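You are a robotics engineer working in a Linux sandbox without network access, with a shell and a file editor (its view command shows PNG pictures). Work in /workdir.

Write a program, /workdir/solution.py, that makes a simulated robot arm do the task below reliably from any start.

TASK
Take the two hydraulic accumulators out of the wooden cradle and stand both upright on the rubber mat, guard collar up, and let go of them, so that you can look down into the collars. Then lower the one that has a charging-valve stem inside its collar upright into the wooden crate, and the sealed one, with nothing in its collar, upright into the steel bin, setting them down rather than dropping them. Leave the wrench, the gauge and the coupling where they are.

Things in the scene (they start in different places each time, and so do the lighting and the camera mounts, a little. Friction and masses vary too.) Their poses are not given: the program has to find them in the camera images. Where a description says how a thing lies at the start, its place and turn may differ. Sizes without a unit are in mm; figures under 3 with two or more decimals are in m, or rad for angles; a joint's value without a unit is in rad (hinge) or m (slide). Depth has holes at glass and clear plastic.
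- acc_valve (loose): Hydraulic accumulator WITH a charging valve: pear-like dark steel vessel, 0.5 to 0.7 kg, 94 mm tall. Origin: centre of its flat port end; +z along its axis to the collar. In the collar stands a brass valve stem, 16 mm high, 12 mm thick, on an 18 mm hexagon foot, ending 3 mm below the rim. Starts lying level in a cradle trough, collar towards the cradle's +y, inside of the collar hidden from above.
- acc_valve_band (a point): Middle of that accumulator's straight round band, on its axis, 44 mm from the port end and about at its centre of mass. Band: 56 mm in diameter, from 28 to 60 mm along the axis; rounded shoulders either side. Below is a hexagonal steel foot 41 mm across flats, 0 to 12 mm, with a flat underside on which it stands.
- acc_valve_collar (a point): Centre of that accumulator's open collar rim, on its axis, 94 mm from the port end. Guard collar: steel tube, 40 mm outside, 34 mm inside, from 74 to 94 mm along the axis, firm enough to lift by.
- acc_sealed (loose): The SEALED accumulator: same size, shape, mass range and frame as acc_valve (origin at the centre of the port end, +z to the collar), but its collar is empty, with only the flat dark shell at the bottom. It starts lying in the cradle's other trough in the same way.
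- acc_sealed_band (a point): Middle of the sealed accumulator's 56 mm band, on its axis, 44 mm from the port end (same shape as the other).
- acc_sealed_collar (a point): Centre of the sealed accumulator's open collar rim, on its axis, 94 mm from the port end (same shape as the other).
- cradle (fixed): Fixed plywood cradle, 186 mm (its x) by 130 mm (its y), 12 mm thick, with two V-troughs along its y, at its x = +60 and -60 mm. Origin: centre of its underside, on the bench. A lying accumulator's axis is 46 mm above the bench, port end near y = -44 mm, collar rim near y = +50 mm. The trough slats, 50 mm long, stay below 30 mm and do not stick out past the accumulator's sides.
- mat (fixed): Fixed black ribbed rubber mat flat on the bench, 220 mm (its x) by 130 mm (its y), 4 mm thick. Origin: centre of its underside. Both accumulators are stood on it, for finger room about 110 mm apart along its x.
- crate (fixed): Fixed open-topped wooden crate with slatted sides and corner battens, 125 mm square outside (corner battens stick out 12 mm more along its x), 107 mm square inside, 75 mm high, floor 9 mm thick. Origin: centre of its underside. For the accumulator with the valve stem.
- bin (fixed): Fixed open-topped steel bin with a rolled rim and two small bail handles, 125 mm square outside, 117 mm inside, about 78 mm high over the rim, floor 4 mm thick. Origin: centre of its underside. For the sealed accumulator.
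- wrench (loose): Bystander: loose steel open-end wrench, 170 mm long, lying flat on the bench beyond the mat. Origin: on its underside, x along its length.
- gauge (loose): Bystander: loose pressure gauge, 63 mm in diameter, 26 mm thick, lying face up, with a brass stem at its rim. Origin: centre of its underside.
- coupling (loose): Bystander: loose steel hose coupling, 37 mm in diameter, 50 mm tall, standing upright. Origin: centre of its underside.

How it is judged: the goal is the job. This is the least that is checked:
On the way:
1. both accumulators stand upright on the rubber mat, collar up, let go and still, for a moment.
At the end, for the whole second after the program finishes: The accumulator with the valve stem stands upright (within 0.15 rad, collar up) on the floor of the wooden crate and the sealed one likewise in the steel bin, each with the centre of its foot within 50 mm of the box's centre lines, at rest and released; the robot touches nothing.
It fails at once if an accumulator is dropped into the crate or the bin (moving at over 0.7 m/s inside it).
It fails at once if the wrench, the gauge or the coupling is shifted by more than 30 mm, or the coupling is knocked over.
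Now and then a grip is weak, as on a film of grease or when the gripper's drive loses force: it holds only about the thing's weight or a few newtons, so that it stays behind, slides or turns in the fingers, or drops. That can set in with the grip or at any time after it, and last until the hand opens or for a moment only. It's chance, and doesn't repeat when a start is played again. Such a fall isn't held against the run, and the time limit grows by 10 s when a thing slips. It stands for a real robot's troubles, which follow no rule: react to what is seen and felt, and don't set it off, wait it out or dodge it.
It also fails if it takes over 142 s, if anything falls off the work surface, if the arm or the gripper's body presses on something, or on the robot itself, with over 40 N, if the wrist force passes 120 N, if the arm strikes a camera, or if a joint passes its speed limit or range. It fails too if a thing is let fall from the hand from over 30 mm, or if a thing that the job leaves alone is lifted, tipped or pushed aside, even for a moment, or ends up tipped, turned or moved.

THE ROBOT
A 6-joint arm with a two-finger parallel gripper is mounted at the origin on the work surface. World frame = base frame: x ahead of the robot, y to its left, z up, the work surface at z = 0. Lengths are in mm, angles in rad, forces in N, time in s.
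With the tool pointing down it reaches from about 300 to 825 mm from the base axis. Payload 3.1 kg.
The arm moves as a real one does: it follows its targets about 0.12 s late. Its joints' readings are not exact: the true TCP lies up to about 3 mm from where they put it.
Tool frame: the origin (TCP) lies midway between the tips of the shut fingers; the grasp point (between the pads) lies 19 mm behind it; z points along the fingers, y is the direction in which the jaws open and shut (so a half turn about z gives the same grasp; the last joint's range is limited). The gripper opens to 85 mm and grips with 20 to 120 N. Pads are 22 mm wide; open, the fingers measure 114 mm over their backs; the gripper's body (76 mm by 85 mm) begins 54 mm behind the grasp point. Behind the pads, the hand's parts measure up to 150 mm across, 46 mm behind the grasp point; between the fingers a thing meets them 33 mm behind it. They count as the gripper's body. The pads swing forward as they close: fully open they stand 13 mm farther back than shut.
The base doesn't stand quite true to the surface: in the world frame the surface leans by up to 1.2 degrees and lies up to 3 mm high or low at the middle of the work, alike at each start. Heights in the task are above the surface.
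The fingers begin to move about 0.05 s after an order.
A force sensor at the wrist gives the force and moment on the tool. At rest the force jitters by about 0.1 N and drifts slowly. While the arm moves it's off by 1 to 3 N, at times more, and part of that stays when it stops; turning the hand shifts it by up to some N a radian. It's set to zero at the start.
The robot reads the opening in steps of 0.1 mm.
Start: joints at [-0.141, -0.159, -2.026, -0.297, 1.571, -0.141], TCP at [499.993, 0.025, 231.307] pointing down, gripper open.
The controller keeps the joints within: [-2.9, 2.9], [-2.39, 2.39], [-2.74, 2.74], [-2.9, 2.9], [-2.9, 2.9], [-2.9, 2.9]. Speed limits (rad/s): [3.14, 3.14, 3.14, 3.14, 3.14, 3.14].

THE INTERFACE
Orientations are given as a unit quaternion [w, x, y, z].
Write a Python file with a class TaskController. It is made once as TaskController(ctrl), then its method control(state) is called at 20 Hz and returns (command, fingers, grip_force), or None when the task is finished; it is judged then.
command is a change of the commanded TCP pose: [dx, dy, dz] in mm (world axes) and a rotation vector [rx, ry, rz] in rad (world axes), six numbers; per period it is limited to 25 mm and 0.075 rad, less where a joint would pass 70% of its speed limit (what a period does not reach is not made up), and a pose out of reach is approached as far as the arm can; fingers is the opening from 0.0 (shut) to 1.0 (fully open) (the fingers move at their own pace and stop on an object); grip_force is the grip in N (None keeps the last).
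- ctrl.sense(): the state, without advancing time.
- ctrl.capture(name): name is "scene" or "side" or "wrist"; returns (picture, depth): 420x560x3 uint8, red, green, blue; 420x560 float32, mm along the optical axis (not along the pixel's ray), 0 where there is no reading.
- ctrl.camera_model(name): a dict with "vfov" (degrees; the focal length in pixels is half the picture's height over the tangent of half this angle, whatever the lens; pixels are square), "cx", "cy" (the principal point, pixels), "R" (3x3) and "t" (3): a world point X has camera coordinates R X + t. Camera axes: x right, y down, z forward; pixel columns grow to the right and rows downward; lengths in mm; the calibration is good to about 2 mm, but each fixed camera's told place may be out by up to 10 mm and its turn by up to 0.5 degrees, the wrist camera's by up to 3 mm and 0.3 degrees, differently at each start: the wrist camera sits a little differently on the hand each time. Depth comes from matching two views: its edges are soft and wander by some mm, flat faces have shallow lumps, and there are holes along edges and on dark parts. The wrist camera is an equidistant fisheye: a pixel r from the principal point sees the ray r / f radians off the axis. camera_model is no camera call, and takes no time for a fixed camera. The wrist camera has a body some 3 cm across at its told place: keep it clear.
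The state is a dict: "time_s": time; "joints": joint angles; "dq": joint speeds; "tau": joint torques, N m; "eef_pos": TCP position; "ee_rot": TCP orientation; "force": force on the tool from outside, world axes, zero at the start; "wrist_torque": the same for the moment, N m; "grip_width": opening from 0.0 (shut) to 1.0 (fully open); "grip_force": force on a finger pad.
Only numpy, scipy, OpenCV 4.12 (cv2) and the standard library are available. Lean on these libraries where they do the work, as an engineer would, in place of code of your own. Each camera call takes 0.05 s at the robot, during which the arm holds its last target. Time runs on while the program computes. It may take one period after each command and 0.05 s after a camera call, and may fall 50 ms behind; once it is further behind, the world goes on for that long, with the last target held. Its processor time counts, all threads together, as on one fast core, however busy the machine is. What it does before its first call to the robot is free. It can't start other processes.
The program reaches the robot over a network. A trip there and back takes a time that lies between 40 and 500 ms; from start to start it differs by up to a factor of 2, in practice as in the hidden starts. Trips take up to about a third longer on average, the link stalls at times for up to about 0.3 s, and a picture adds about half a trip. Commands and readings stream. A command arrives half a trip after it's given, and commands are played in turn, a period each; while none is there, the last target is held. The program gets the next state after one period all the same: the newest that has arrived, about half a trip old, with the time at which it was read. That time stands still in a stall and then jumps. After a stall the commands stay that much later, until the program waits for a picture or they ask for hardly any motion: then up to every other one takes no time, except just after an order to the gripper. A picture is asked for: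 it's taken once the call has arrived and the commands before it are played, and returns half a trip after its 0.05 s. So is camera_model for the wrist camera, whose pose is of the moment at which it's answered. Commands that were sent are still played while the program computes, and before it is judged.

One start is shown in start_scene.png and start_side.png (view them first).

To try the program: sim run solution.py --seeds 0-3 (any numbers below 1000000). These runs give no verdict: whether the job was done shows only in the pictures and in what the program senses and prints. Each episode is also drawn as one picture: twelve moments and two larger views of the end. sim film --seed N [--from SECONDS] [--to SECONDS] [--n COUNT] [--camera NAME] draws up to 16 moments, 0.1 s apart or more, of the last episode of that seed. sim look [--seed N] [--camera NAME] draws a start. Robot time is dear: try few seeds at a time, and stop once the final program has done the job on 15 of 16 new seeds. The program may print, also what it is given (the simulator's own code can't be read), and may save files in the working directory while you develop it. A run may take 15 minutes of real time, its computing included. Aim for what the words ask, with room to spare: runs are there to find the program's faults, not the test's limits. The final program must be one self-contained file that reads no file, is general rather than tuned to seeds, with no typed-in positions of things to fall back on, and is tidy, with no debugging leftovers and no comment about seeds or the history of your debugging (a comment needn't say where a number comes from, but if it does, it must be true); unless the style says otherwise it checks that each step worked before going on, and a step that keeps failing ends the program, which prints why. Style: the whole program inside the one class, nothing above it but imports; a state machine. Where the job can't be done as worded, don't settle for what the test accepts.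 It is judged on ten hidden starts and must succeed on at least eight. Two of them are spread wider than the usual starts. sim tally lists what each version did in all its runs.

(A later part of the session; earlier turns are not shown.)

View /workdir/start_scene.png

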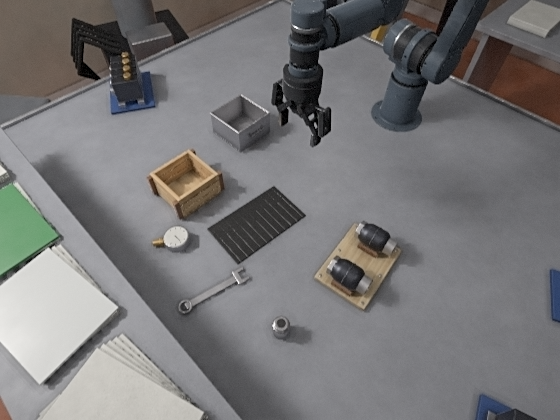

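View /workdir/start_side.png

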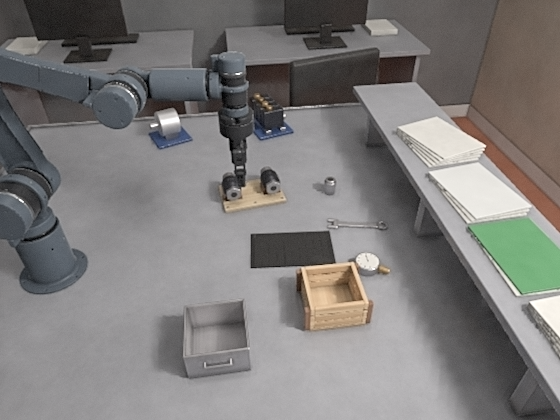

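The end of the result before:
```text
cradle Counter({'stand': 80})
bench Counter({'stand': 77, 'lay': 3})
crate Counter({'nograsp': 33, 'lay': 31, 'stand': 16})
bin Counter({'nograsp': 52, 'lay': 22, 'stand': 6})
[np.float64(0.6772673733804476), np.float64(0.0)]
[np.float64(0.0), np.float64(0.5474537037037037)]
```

```bash
cd /workdir; sim run solution.py --seeds 200-207 | grep -v drawn; sim run solution.py --seeds 208-215 | grep -v drawn; python3 - <<'E'
import cv2,glob,numpy as np
for k,r in enumerate((range(200,208),range(208,216))):
    ims=[]
    for s in r:
        f=cv2.imread(glob.glob(f'pics/film_*_{s}.png')[-1])
        ims.append(np.hstack([np.vstack([f[:225,:300],f[450:675,900:]]),f[675:,600:]]))
    cv2.imwrite(f'm{k}.png',np.vstack([np.hstack(ims[i:i+2]) for i in range(0,8,2)]))
E
```

View /workdir/m0.png

View /workdir/m1.png

```text
seed 200: ran (76.01 s, 2.6 s of it while the program computed)
  peaks (forces smoothed over 0.04 s; joint_speed as a share of its limit): {'wrist_N': 28.62, 'joint_speed': 0.34}
  printed:
    Done at 74.5 s: valve in the crate, sealed one in the bin.
seed 201: ran (81.98 s, 2.62 s of it while the program computed)
  peaks (forces smoothed over 0.04 s; joint_speed as a share of its limit): {'wrist_N': 30.71, 'joint_speed': 0.33}
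  printed:
    Done at 80.4 s: valve in the crate, sealed one in the bin.
seed 202: ran (85.24 s, 2.69 s of it while the program computed)
  peaks (forces smoothed over 0.04 s; joint_speed as a share of its limit): {'wrist_N': 32.44, 'joint_speed': 0.33}
  printed:
    Done at 83.6 s: valve in the crate, sealed one in the bin.
seed 203: ran (82.78 s, 2.77 s of it while the program computed)
  peaks (forces smoothed over 0.04 s; joint_speed as a share of its limit): {'wrist_N': 39.78, 'joint_speed': 0.37}
  printed:
    Done at 81.2 s: valve in the crate, sealed one in the bin.
seed 204: ran (86.66 s, 2.69 s of it while the program computed)
  peaks (forces smoothed over 0.04 s; joint_speed as a share of its limit): {'wrist_N': 30.19, 'joint_speed': 0.39}
  printed:
    Done at 85.1 s: valve in the crate, sealed one in the bin.
seed 205: ran (85.64 s, 2.61 s of it while the program computed)
  peaks (forces smoothed over 0.04 s; joint_speed as a share of its limit): {'wrist_N': 29.33, 'joint_speed': 0.37}
  printed:
    Done at 84.0 s: valve in the crate, sealed one in the bin.
seed 206: ran (77.07 s, 2.56 s of it while the program computed)
  peaks (forces smoothed over 0.04 s; joint_speed as a share of its limit): {'wrist_N': 36.86, 'joint_speed': 0.33}
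  printed:
    Done at 75.5 s: valve in the crate, sealed one in the bin.
seed 207: ran (80.84 s, 2.77 s of it while the program computed)
  peaks (forces smoothed over 0.04 s; joint_speed as a share of its limit): {'wrist_N': 34.77, 'joint_speed': 0.37}
  printed:
    64.3 s, GRIP: no firm grip on the accumulator; going on with REACH
    Done at 79.3 s: valve in the crate, sealed one in the bin.
8 run
seed 208: ran (80.73 s, 2.52 s of it while the program computed)
  peaks (forces smoothed over 0.04 s; joint_speed as a share of its limit): {'wrist_N': 33.3, 'joint_speed': 0.43}
  printed:
    Done at 79.2 s: valve in the crate, sealed one in the bin.
seed 209: ran (81.41 s, 2.44 s of it while the program computed)
  peaks (forces smoothed over 0.04 s; joint_speed as a share of its limit): {'wrist_N': 24.83, 'joint_speed': 0.38}
  printed:
    Done at 79.9 s: valve in the crate, sealed one in the bin.
seed 210: ran (82.92 s, 2.68 s of it while the program computed)
  peaks (forces smoothed over 0.04 s; joint_speed as a share of its limit): {'wrist_N': 30.75, 'joint_speed': 0.48}
  printed:
    Done at 81.4 s: valve in the crate, sealed one in the bin.
seed 211: ran (76.52 s, 2.92 s of it while the program computed)
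  peaks (forces smoothed over 0.04 s; joint_speed as a share of its limit): {'wrist_N': 34.02, 'joint_speed': 0.35}
  printed:
    65.5 s, CARRY: the accumulator moved in the fingers; going on with CARRY
    Done at 75.0 s: valve in the crate, sealed one in the bin.
seed 212: ran (80.59 s, 2.52 s of it while the program computed)
  peaks (forces smoothed over 0.04 s; joint_speed as a share of its limit): {'wrist_N': 16.27, 'joint_speed': 0.4}
  printed:
    Done at 79.1 s: valve in the crate, sealed one in the bin.
seed 213: ran (78.23 s, 2.63 s of it while the program computed)
  peaks (forces smoothed over 0.04 s; joint_speed as a share of its limit): {'wrist_N': 26.78, 'joint_speed': 0.33}
  printed:
    Done at 76.6 s: valve in the crate, sealed one in the bin.
seed 214: ran (83.27 s, 2.43 s of it while the program computed)
  peaks (forces smoothed over 0.04 s; joint_speed as a share of its limit): {'wrist_N': 27.04, 'joint_speed': 0.34}
  printed:
    Done at 81.7 s: valve in the crate, sealed one in the bin.
seed 215: ran (81.55 s, 2.67 s of it while the program computed)
  peaks (forces smoothed over 0.04 s; joint_speed as a share of its limit): {'wrist_N': 39.13, 'joint_speed': 0.36}
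  printed:
    31.4 s, GRIP: no firm grip on the accumulator; going on with REACH
    Done at 80.0 s: valve in the crate, sealed one in the bin.
8 run
```

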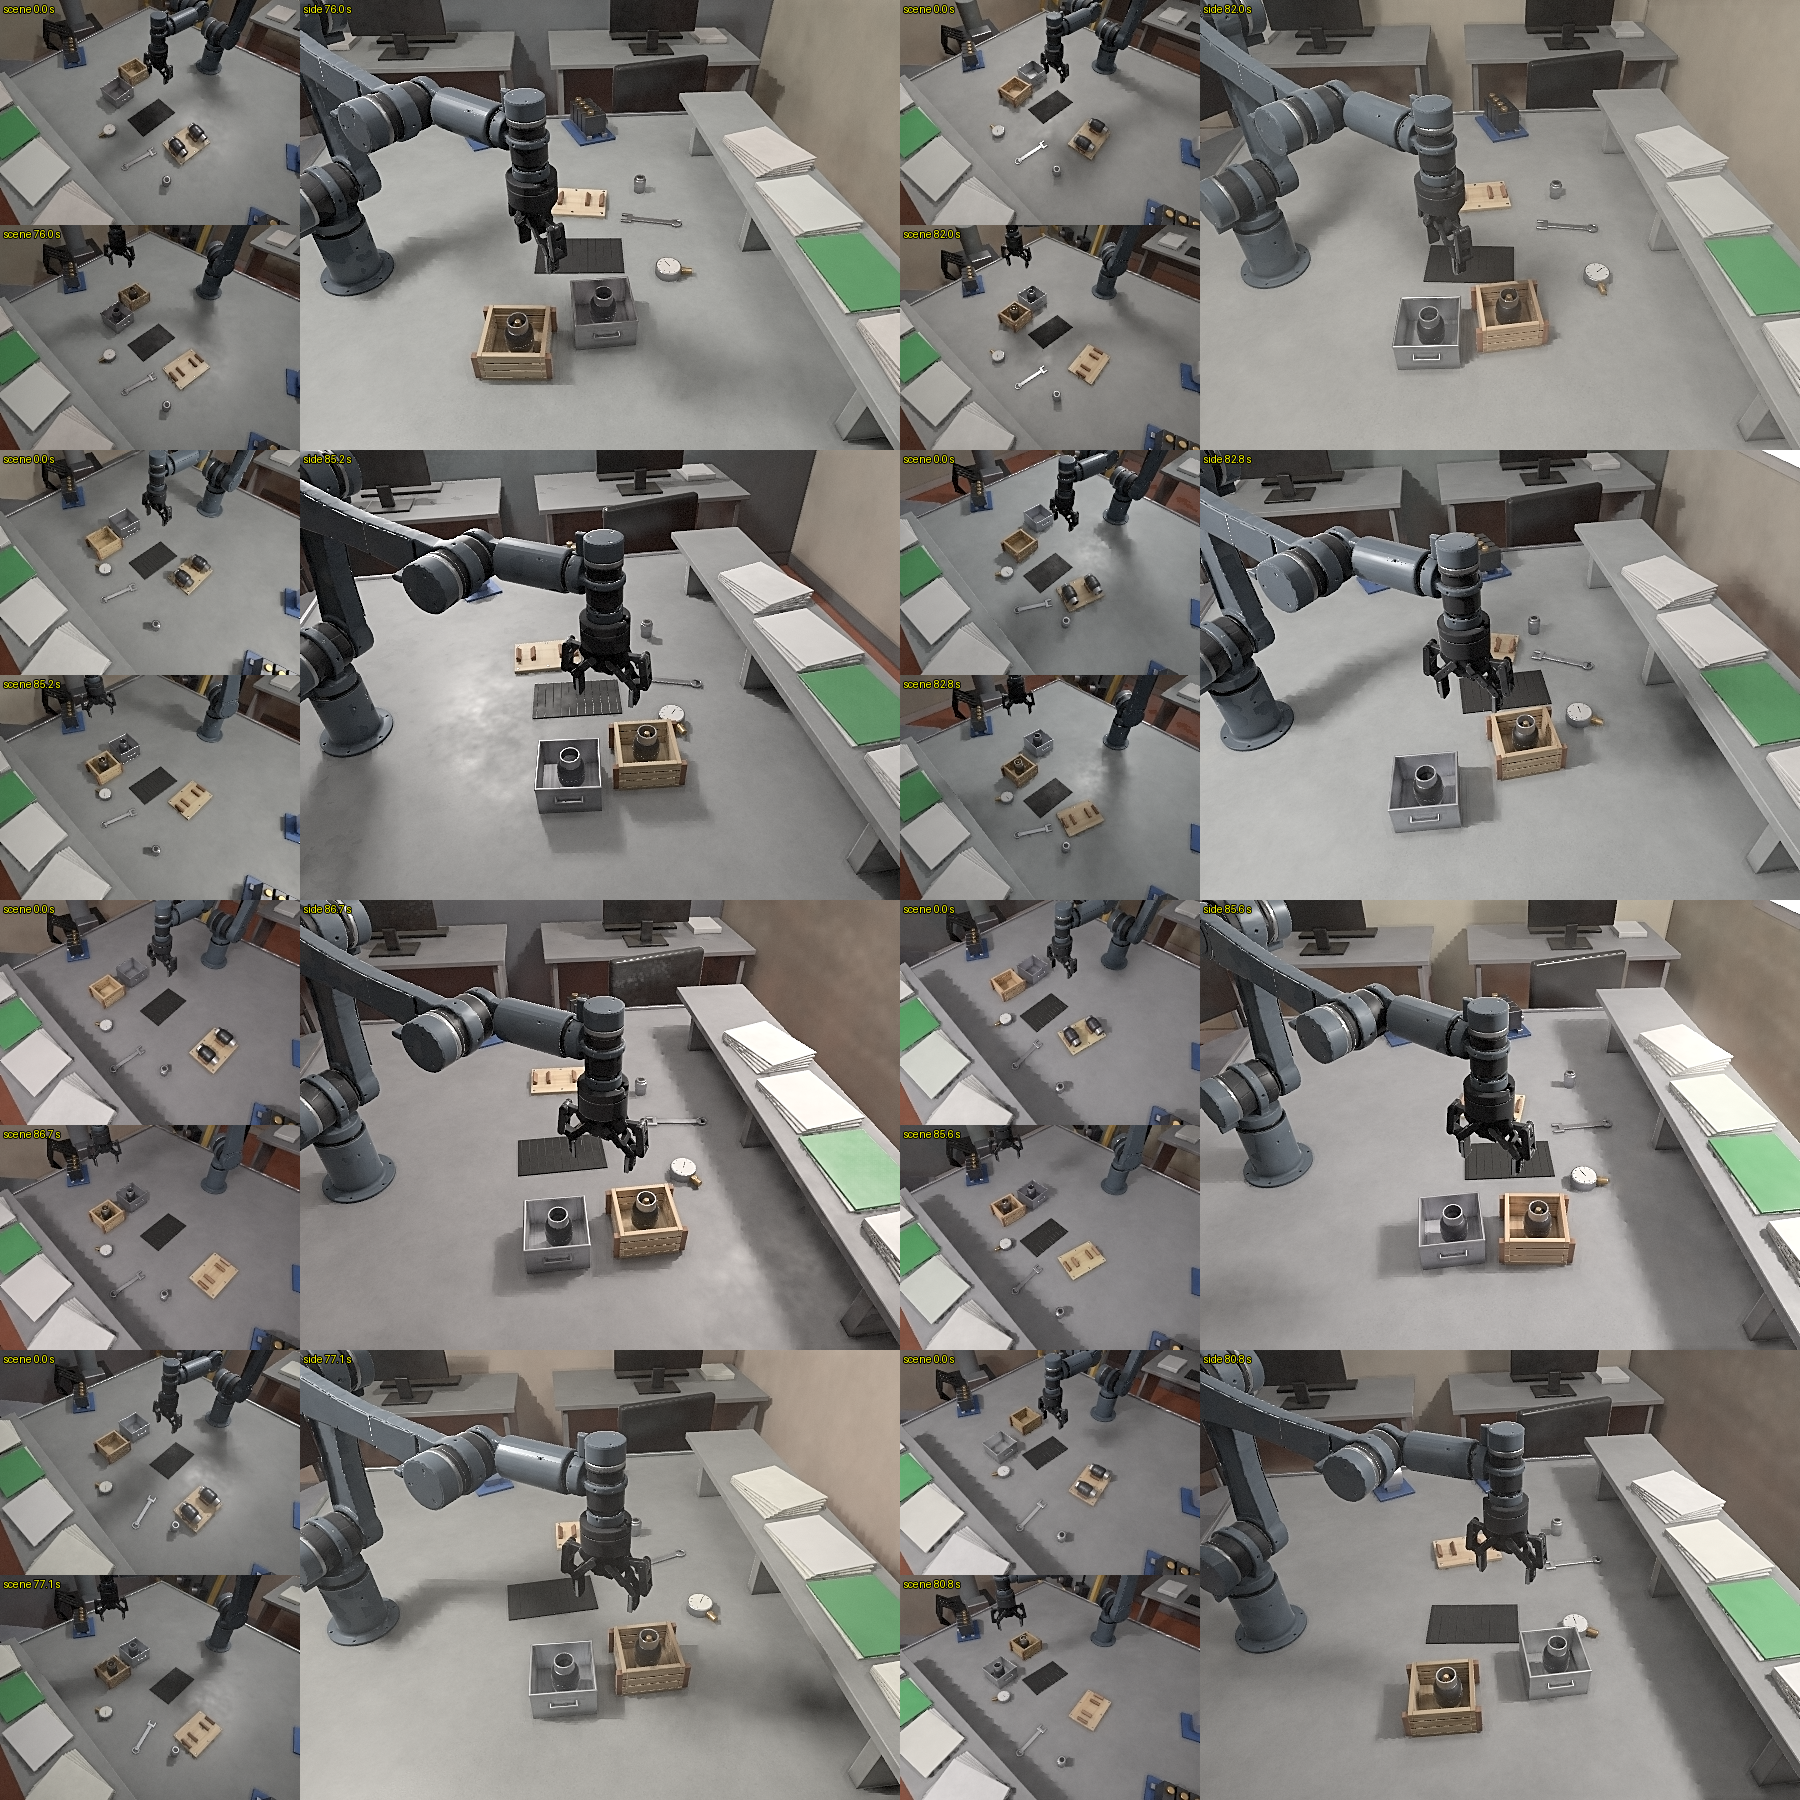

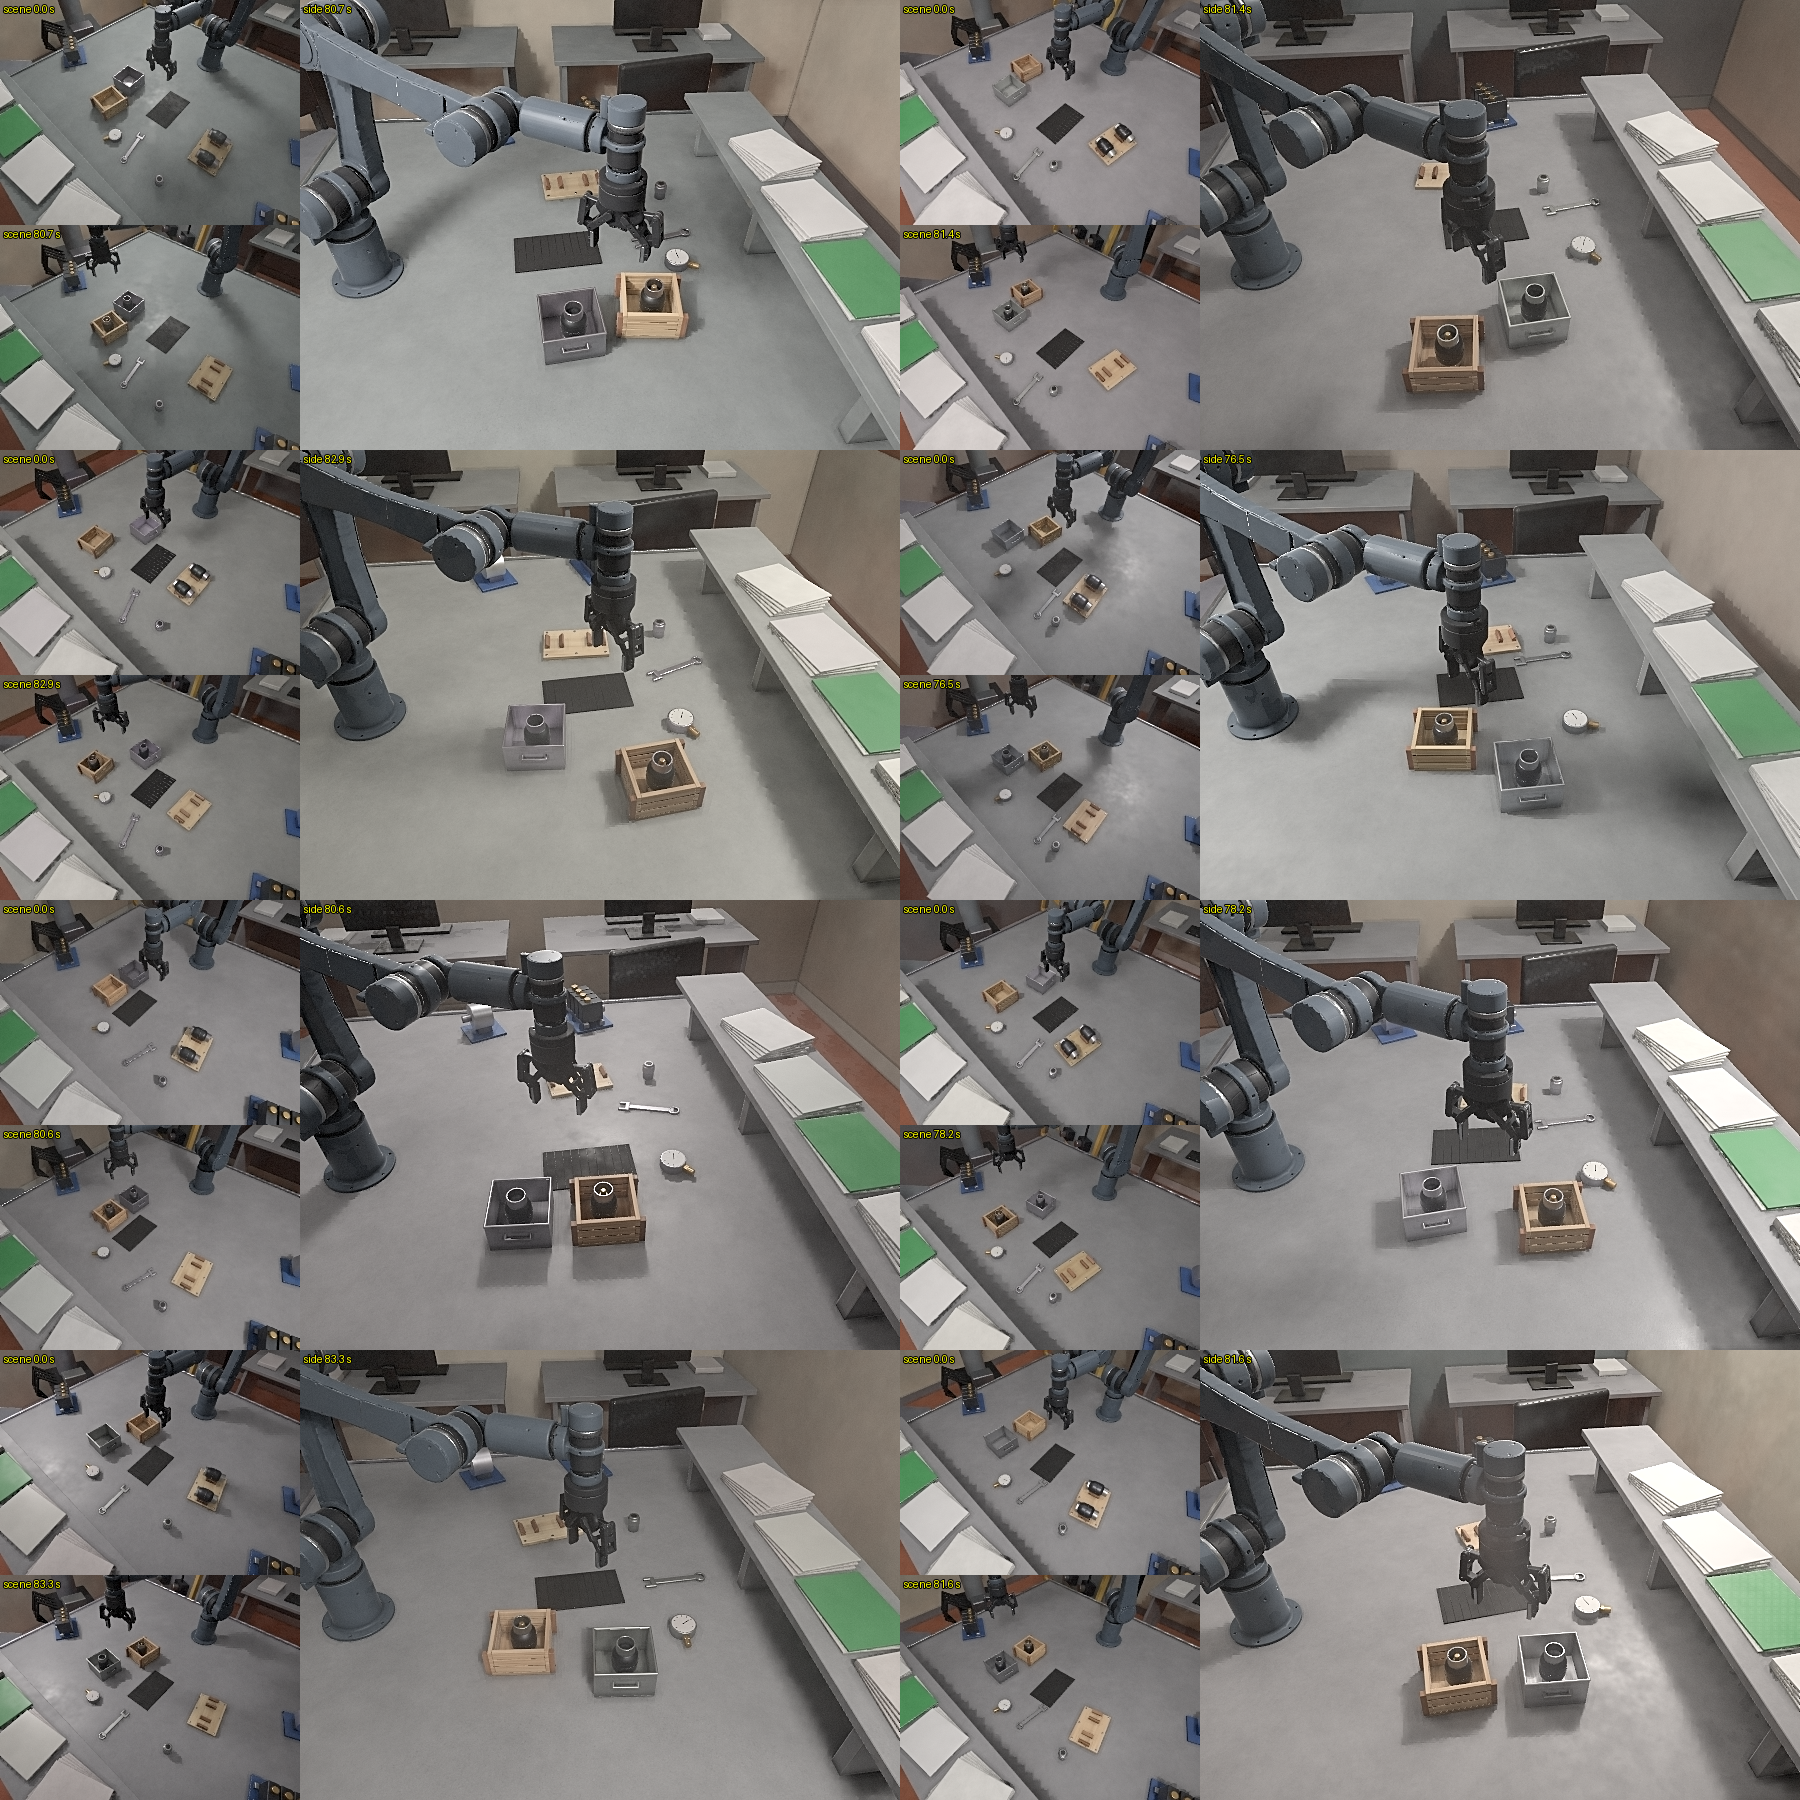

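```bash
cd /workdir; sim film --seed 206 --from 24 --to 42 --n 12 --camera side; sim tally; grep -n "seed\|debug\|open(" solution.py; rm -rf data/*.pkl m*.png __pycache__; cp $(ls -t pics/part_*206.png | head -1) pics/check.png
```

View /workdir/pics/check.png

```text
picture: /workdir/pics/part_1_206.png
version 1, dev/probe.py: 1 runs, on seeds 1; peak wrist force 3 N, highest fall 0 mm, largest shift of a thing to be left alone 0 mm
version 2, dev/traced.py: 1 runs, on seeds 1; peak wrist force 42 N, highest fall 43 mm, largest shift of a thing to be left alone 0 mm
version 3, dev/traced.py: 4 runs, on seeds 2-5; peak wrist force 41 N, highest fall 0 mm, largest shift of a thing to be left alone 0 mm
version 4, dev/traced.py: 8 runs, on seeds 6-13; peak wrist force 58 N, highest fall 0 mm, largest shift of a thing to be left alone 0 mm
version 5, dev/drop_test1.py: 1 runs, on seeds 20; peak wrist force 30 N, highest fall 35 mm, largest shift of a thing to be left alone 0 mm
version 6, dev/drop_test2.py: 1 runs, on seeds 21; peak wrist force 25 N, highest fall 33 mm, largest shift of a thing to be left alone 0 mm
version 7, dev/drop_test3.py: 1 runs, on seeds 22; peak wrist force 27 N, highest fall 87 mm, largest shift of a thing to be left alone 0 mm
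version 8, dev/drop_test4.py: 1 runs, on seeds 23; peak wrist force 20 N, highest fall 45 mm, largest shift of a thing to be left alone 0 mm
version 9, dev/drop_test6.py: 1 runs, on seeds 23; peak wrist force 23 N, highest fall 56 mm, largest shift of a thing to be left alone 0 mm
version 10, dev/drop_test5.py: 1 runs, on seeds 24; peak wrist force 49 N, highest fall 95 mm, largest shift of a thing to be left alone 0 mm
version 11, solution.py: 8 runs, on seeds 100-107; peak wrist force 43 N, highest fall 0 mm, largest shift of a thing to be left alone 0 mm
version 12, solution.py as it stands: 16 runs, on seeds 200-215; peak wrist force 40 N, highest fall 0 mm, largest shift of a thing to be left alone 0 mm
```

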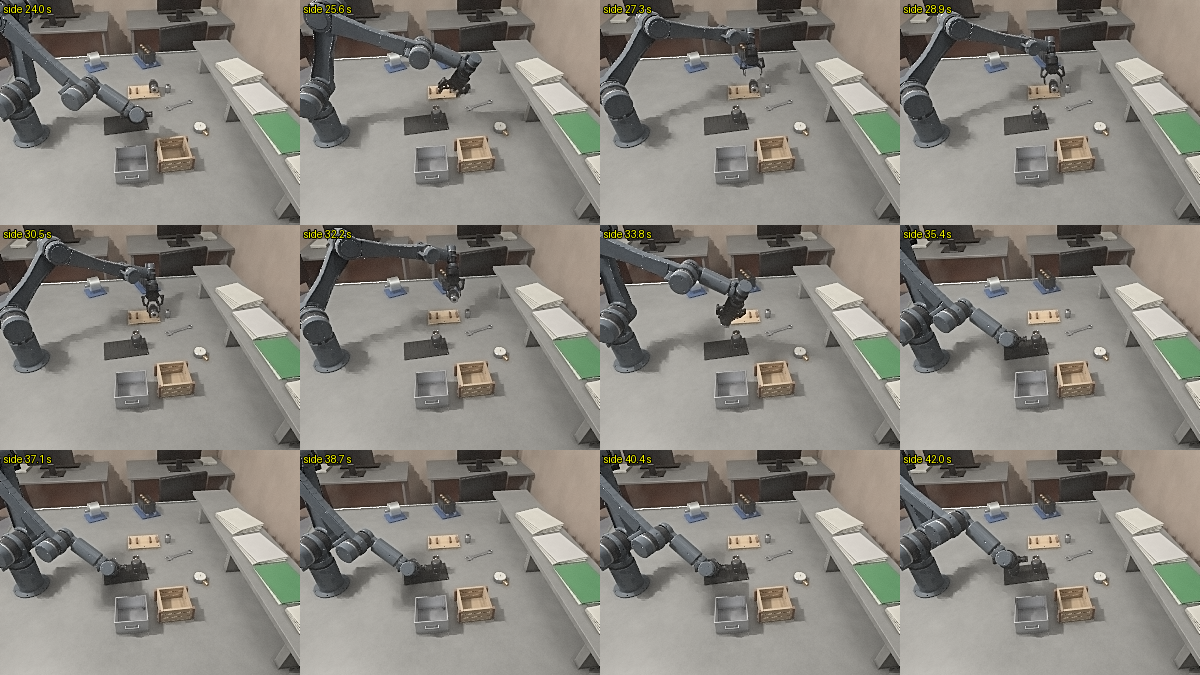

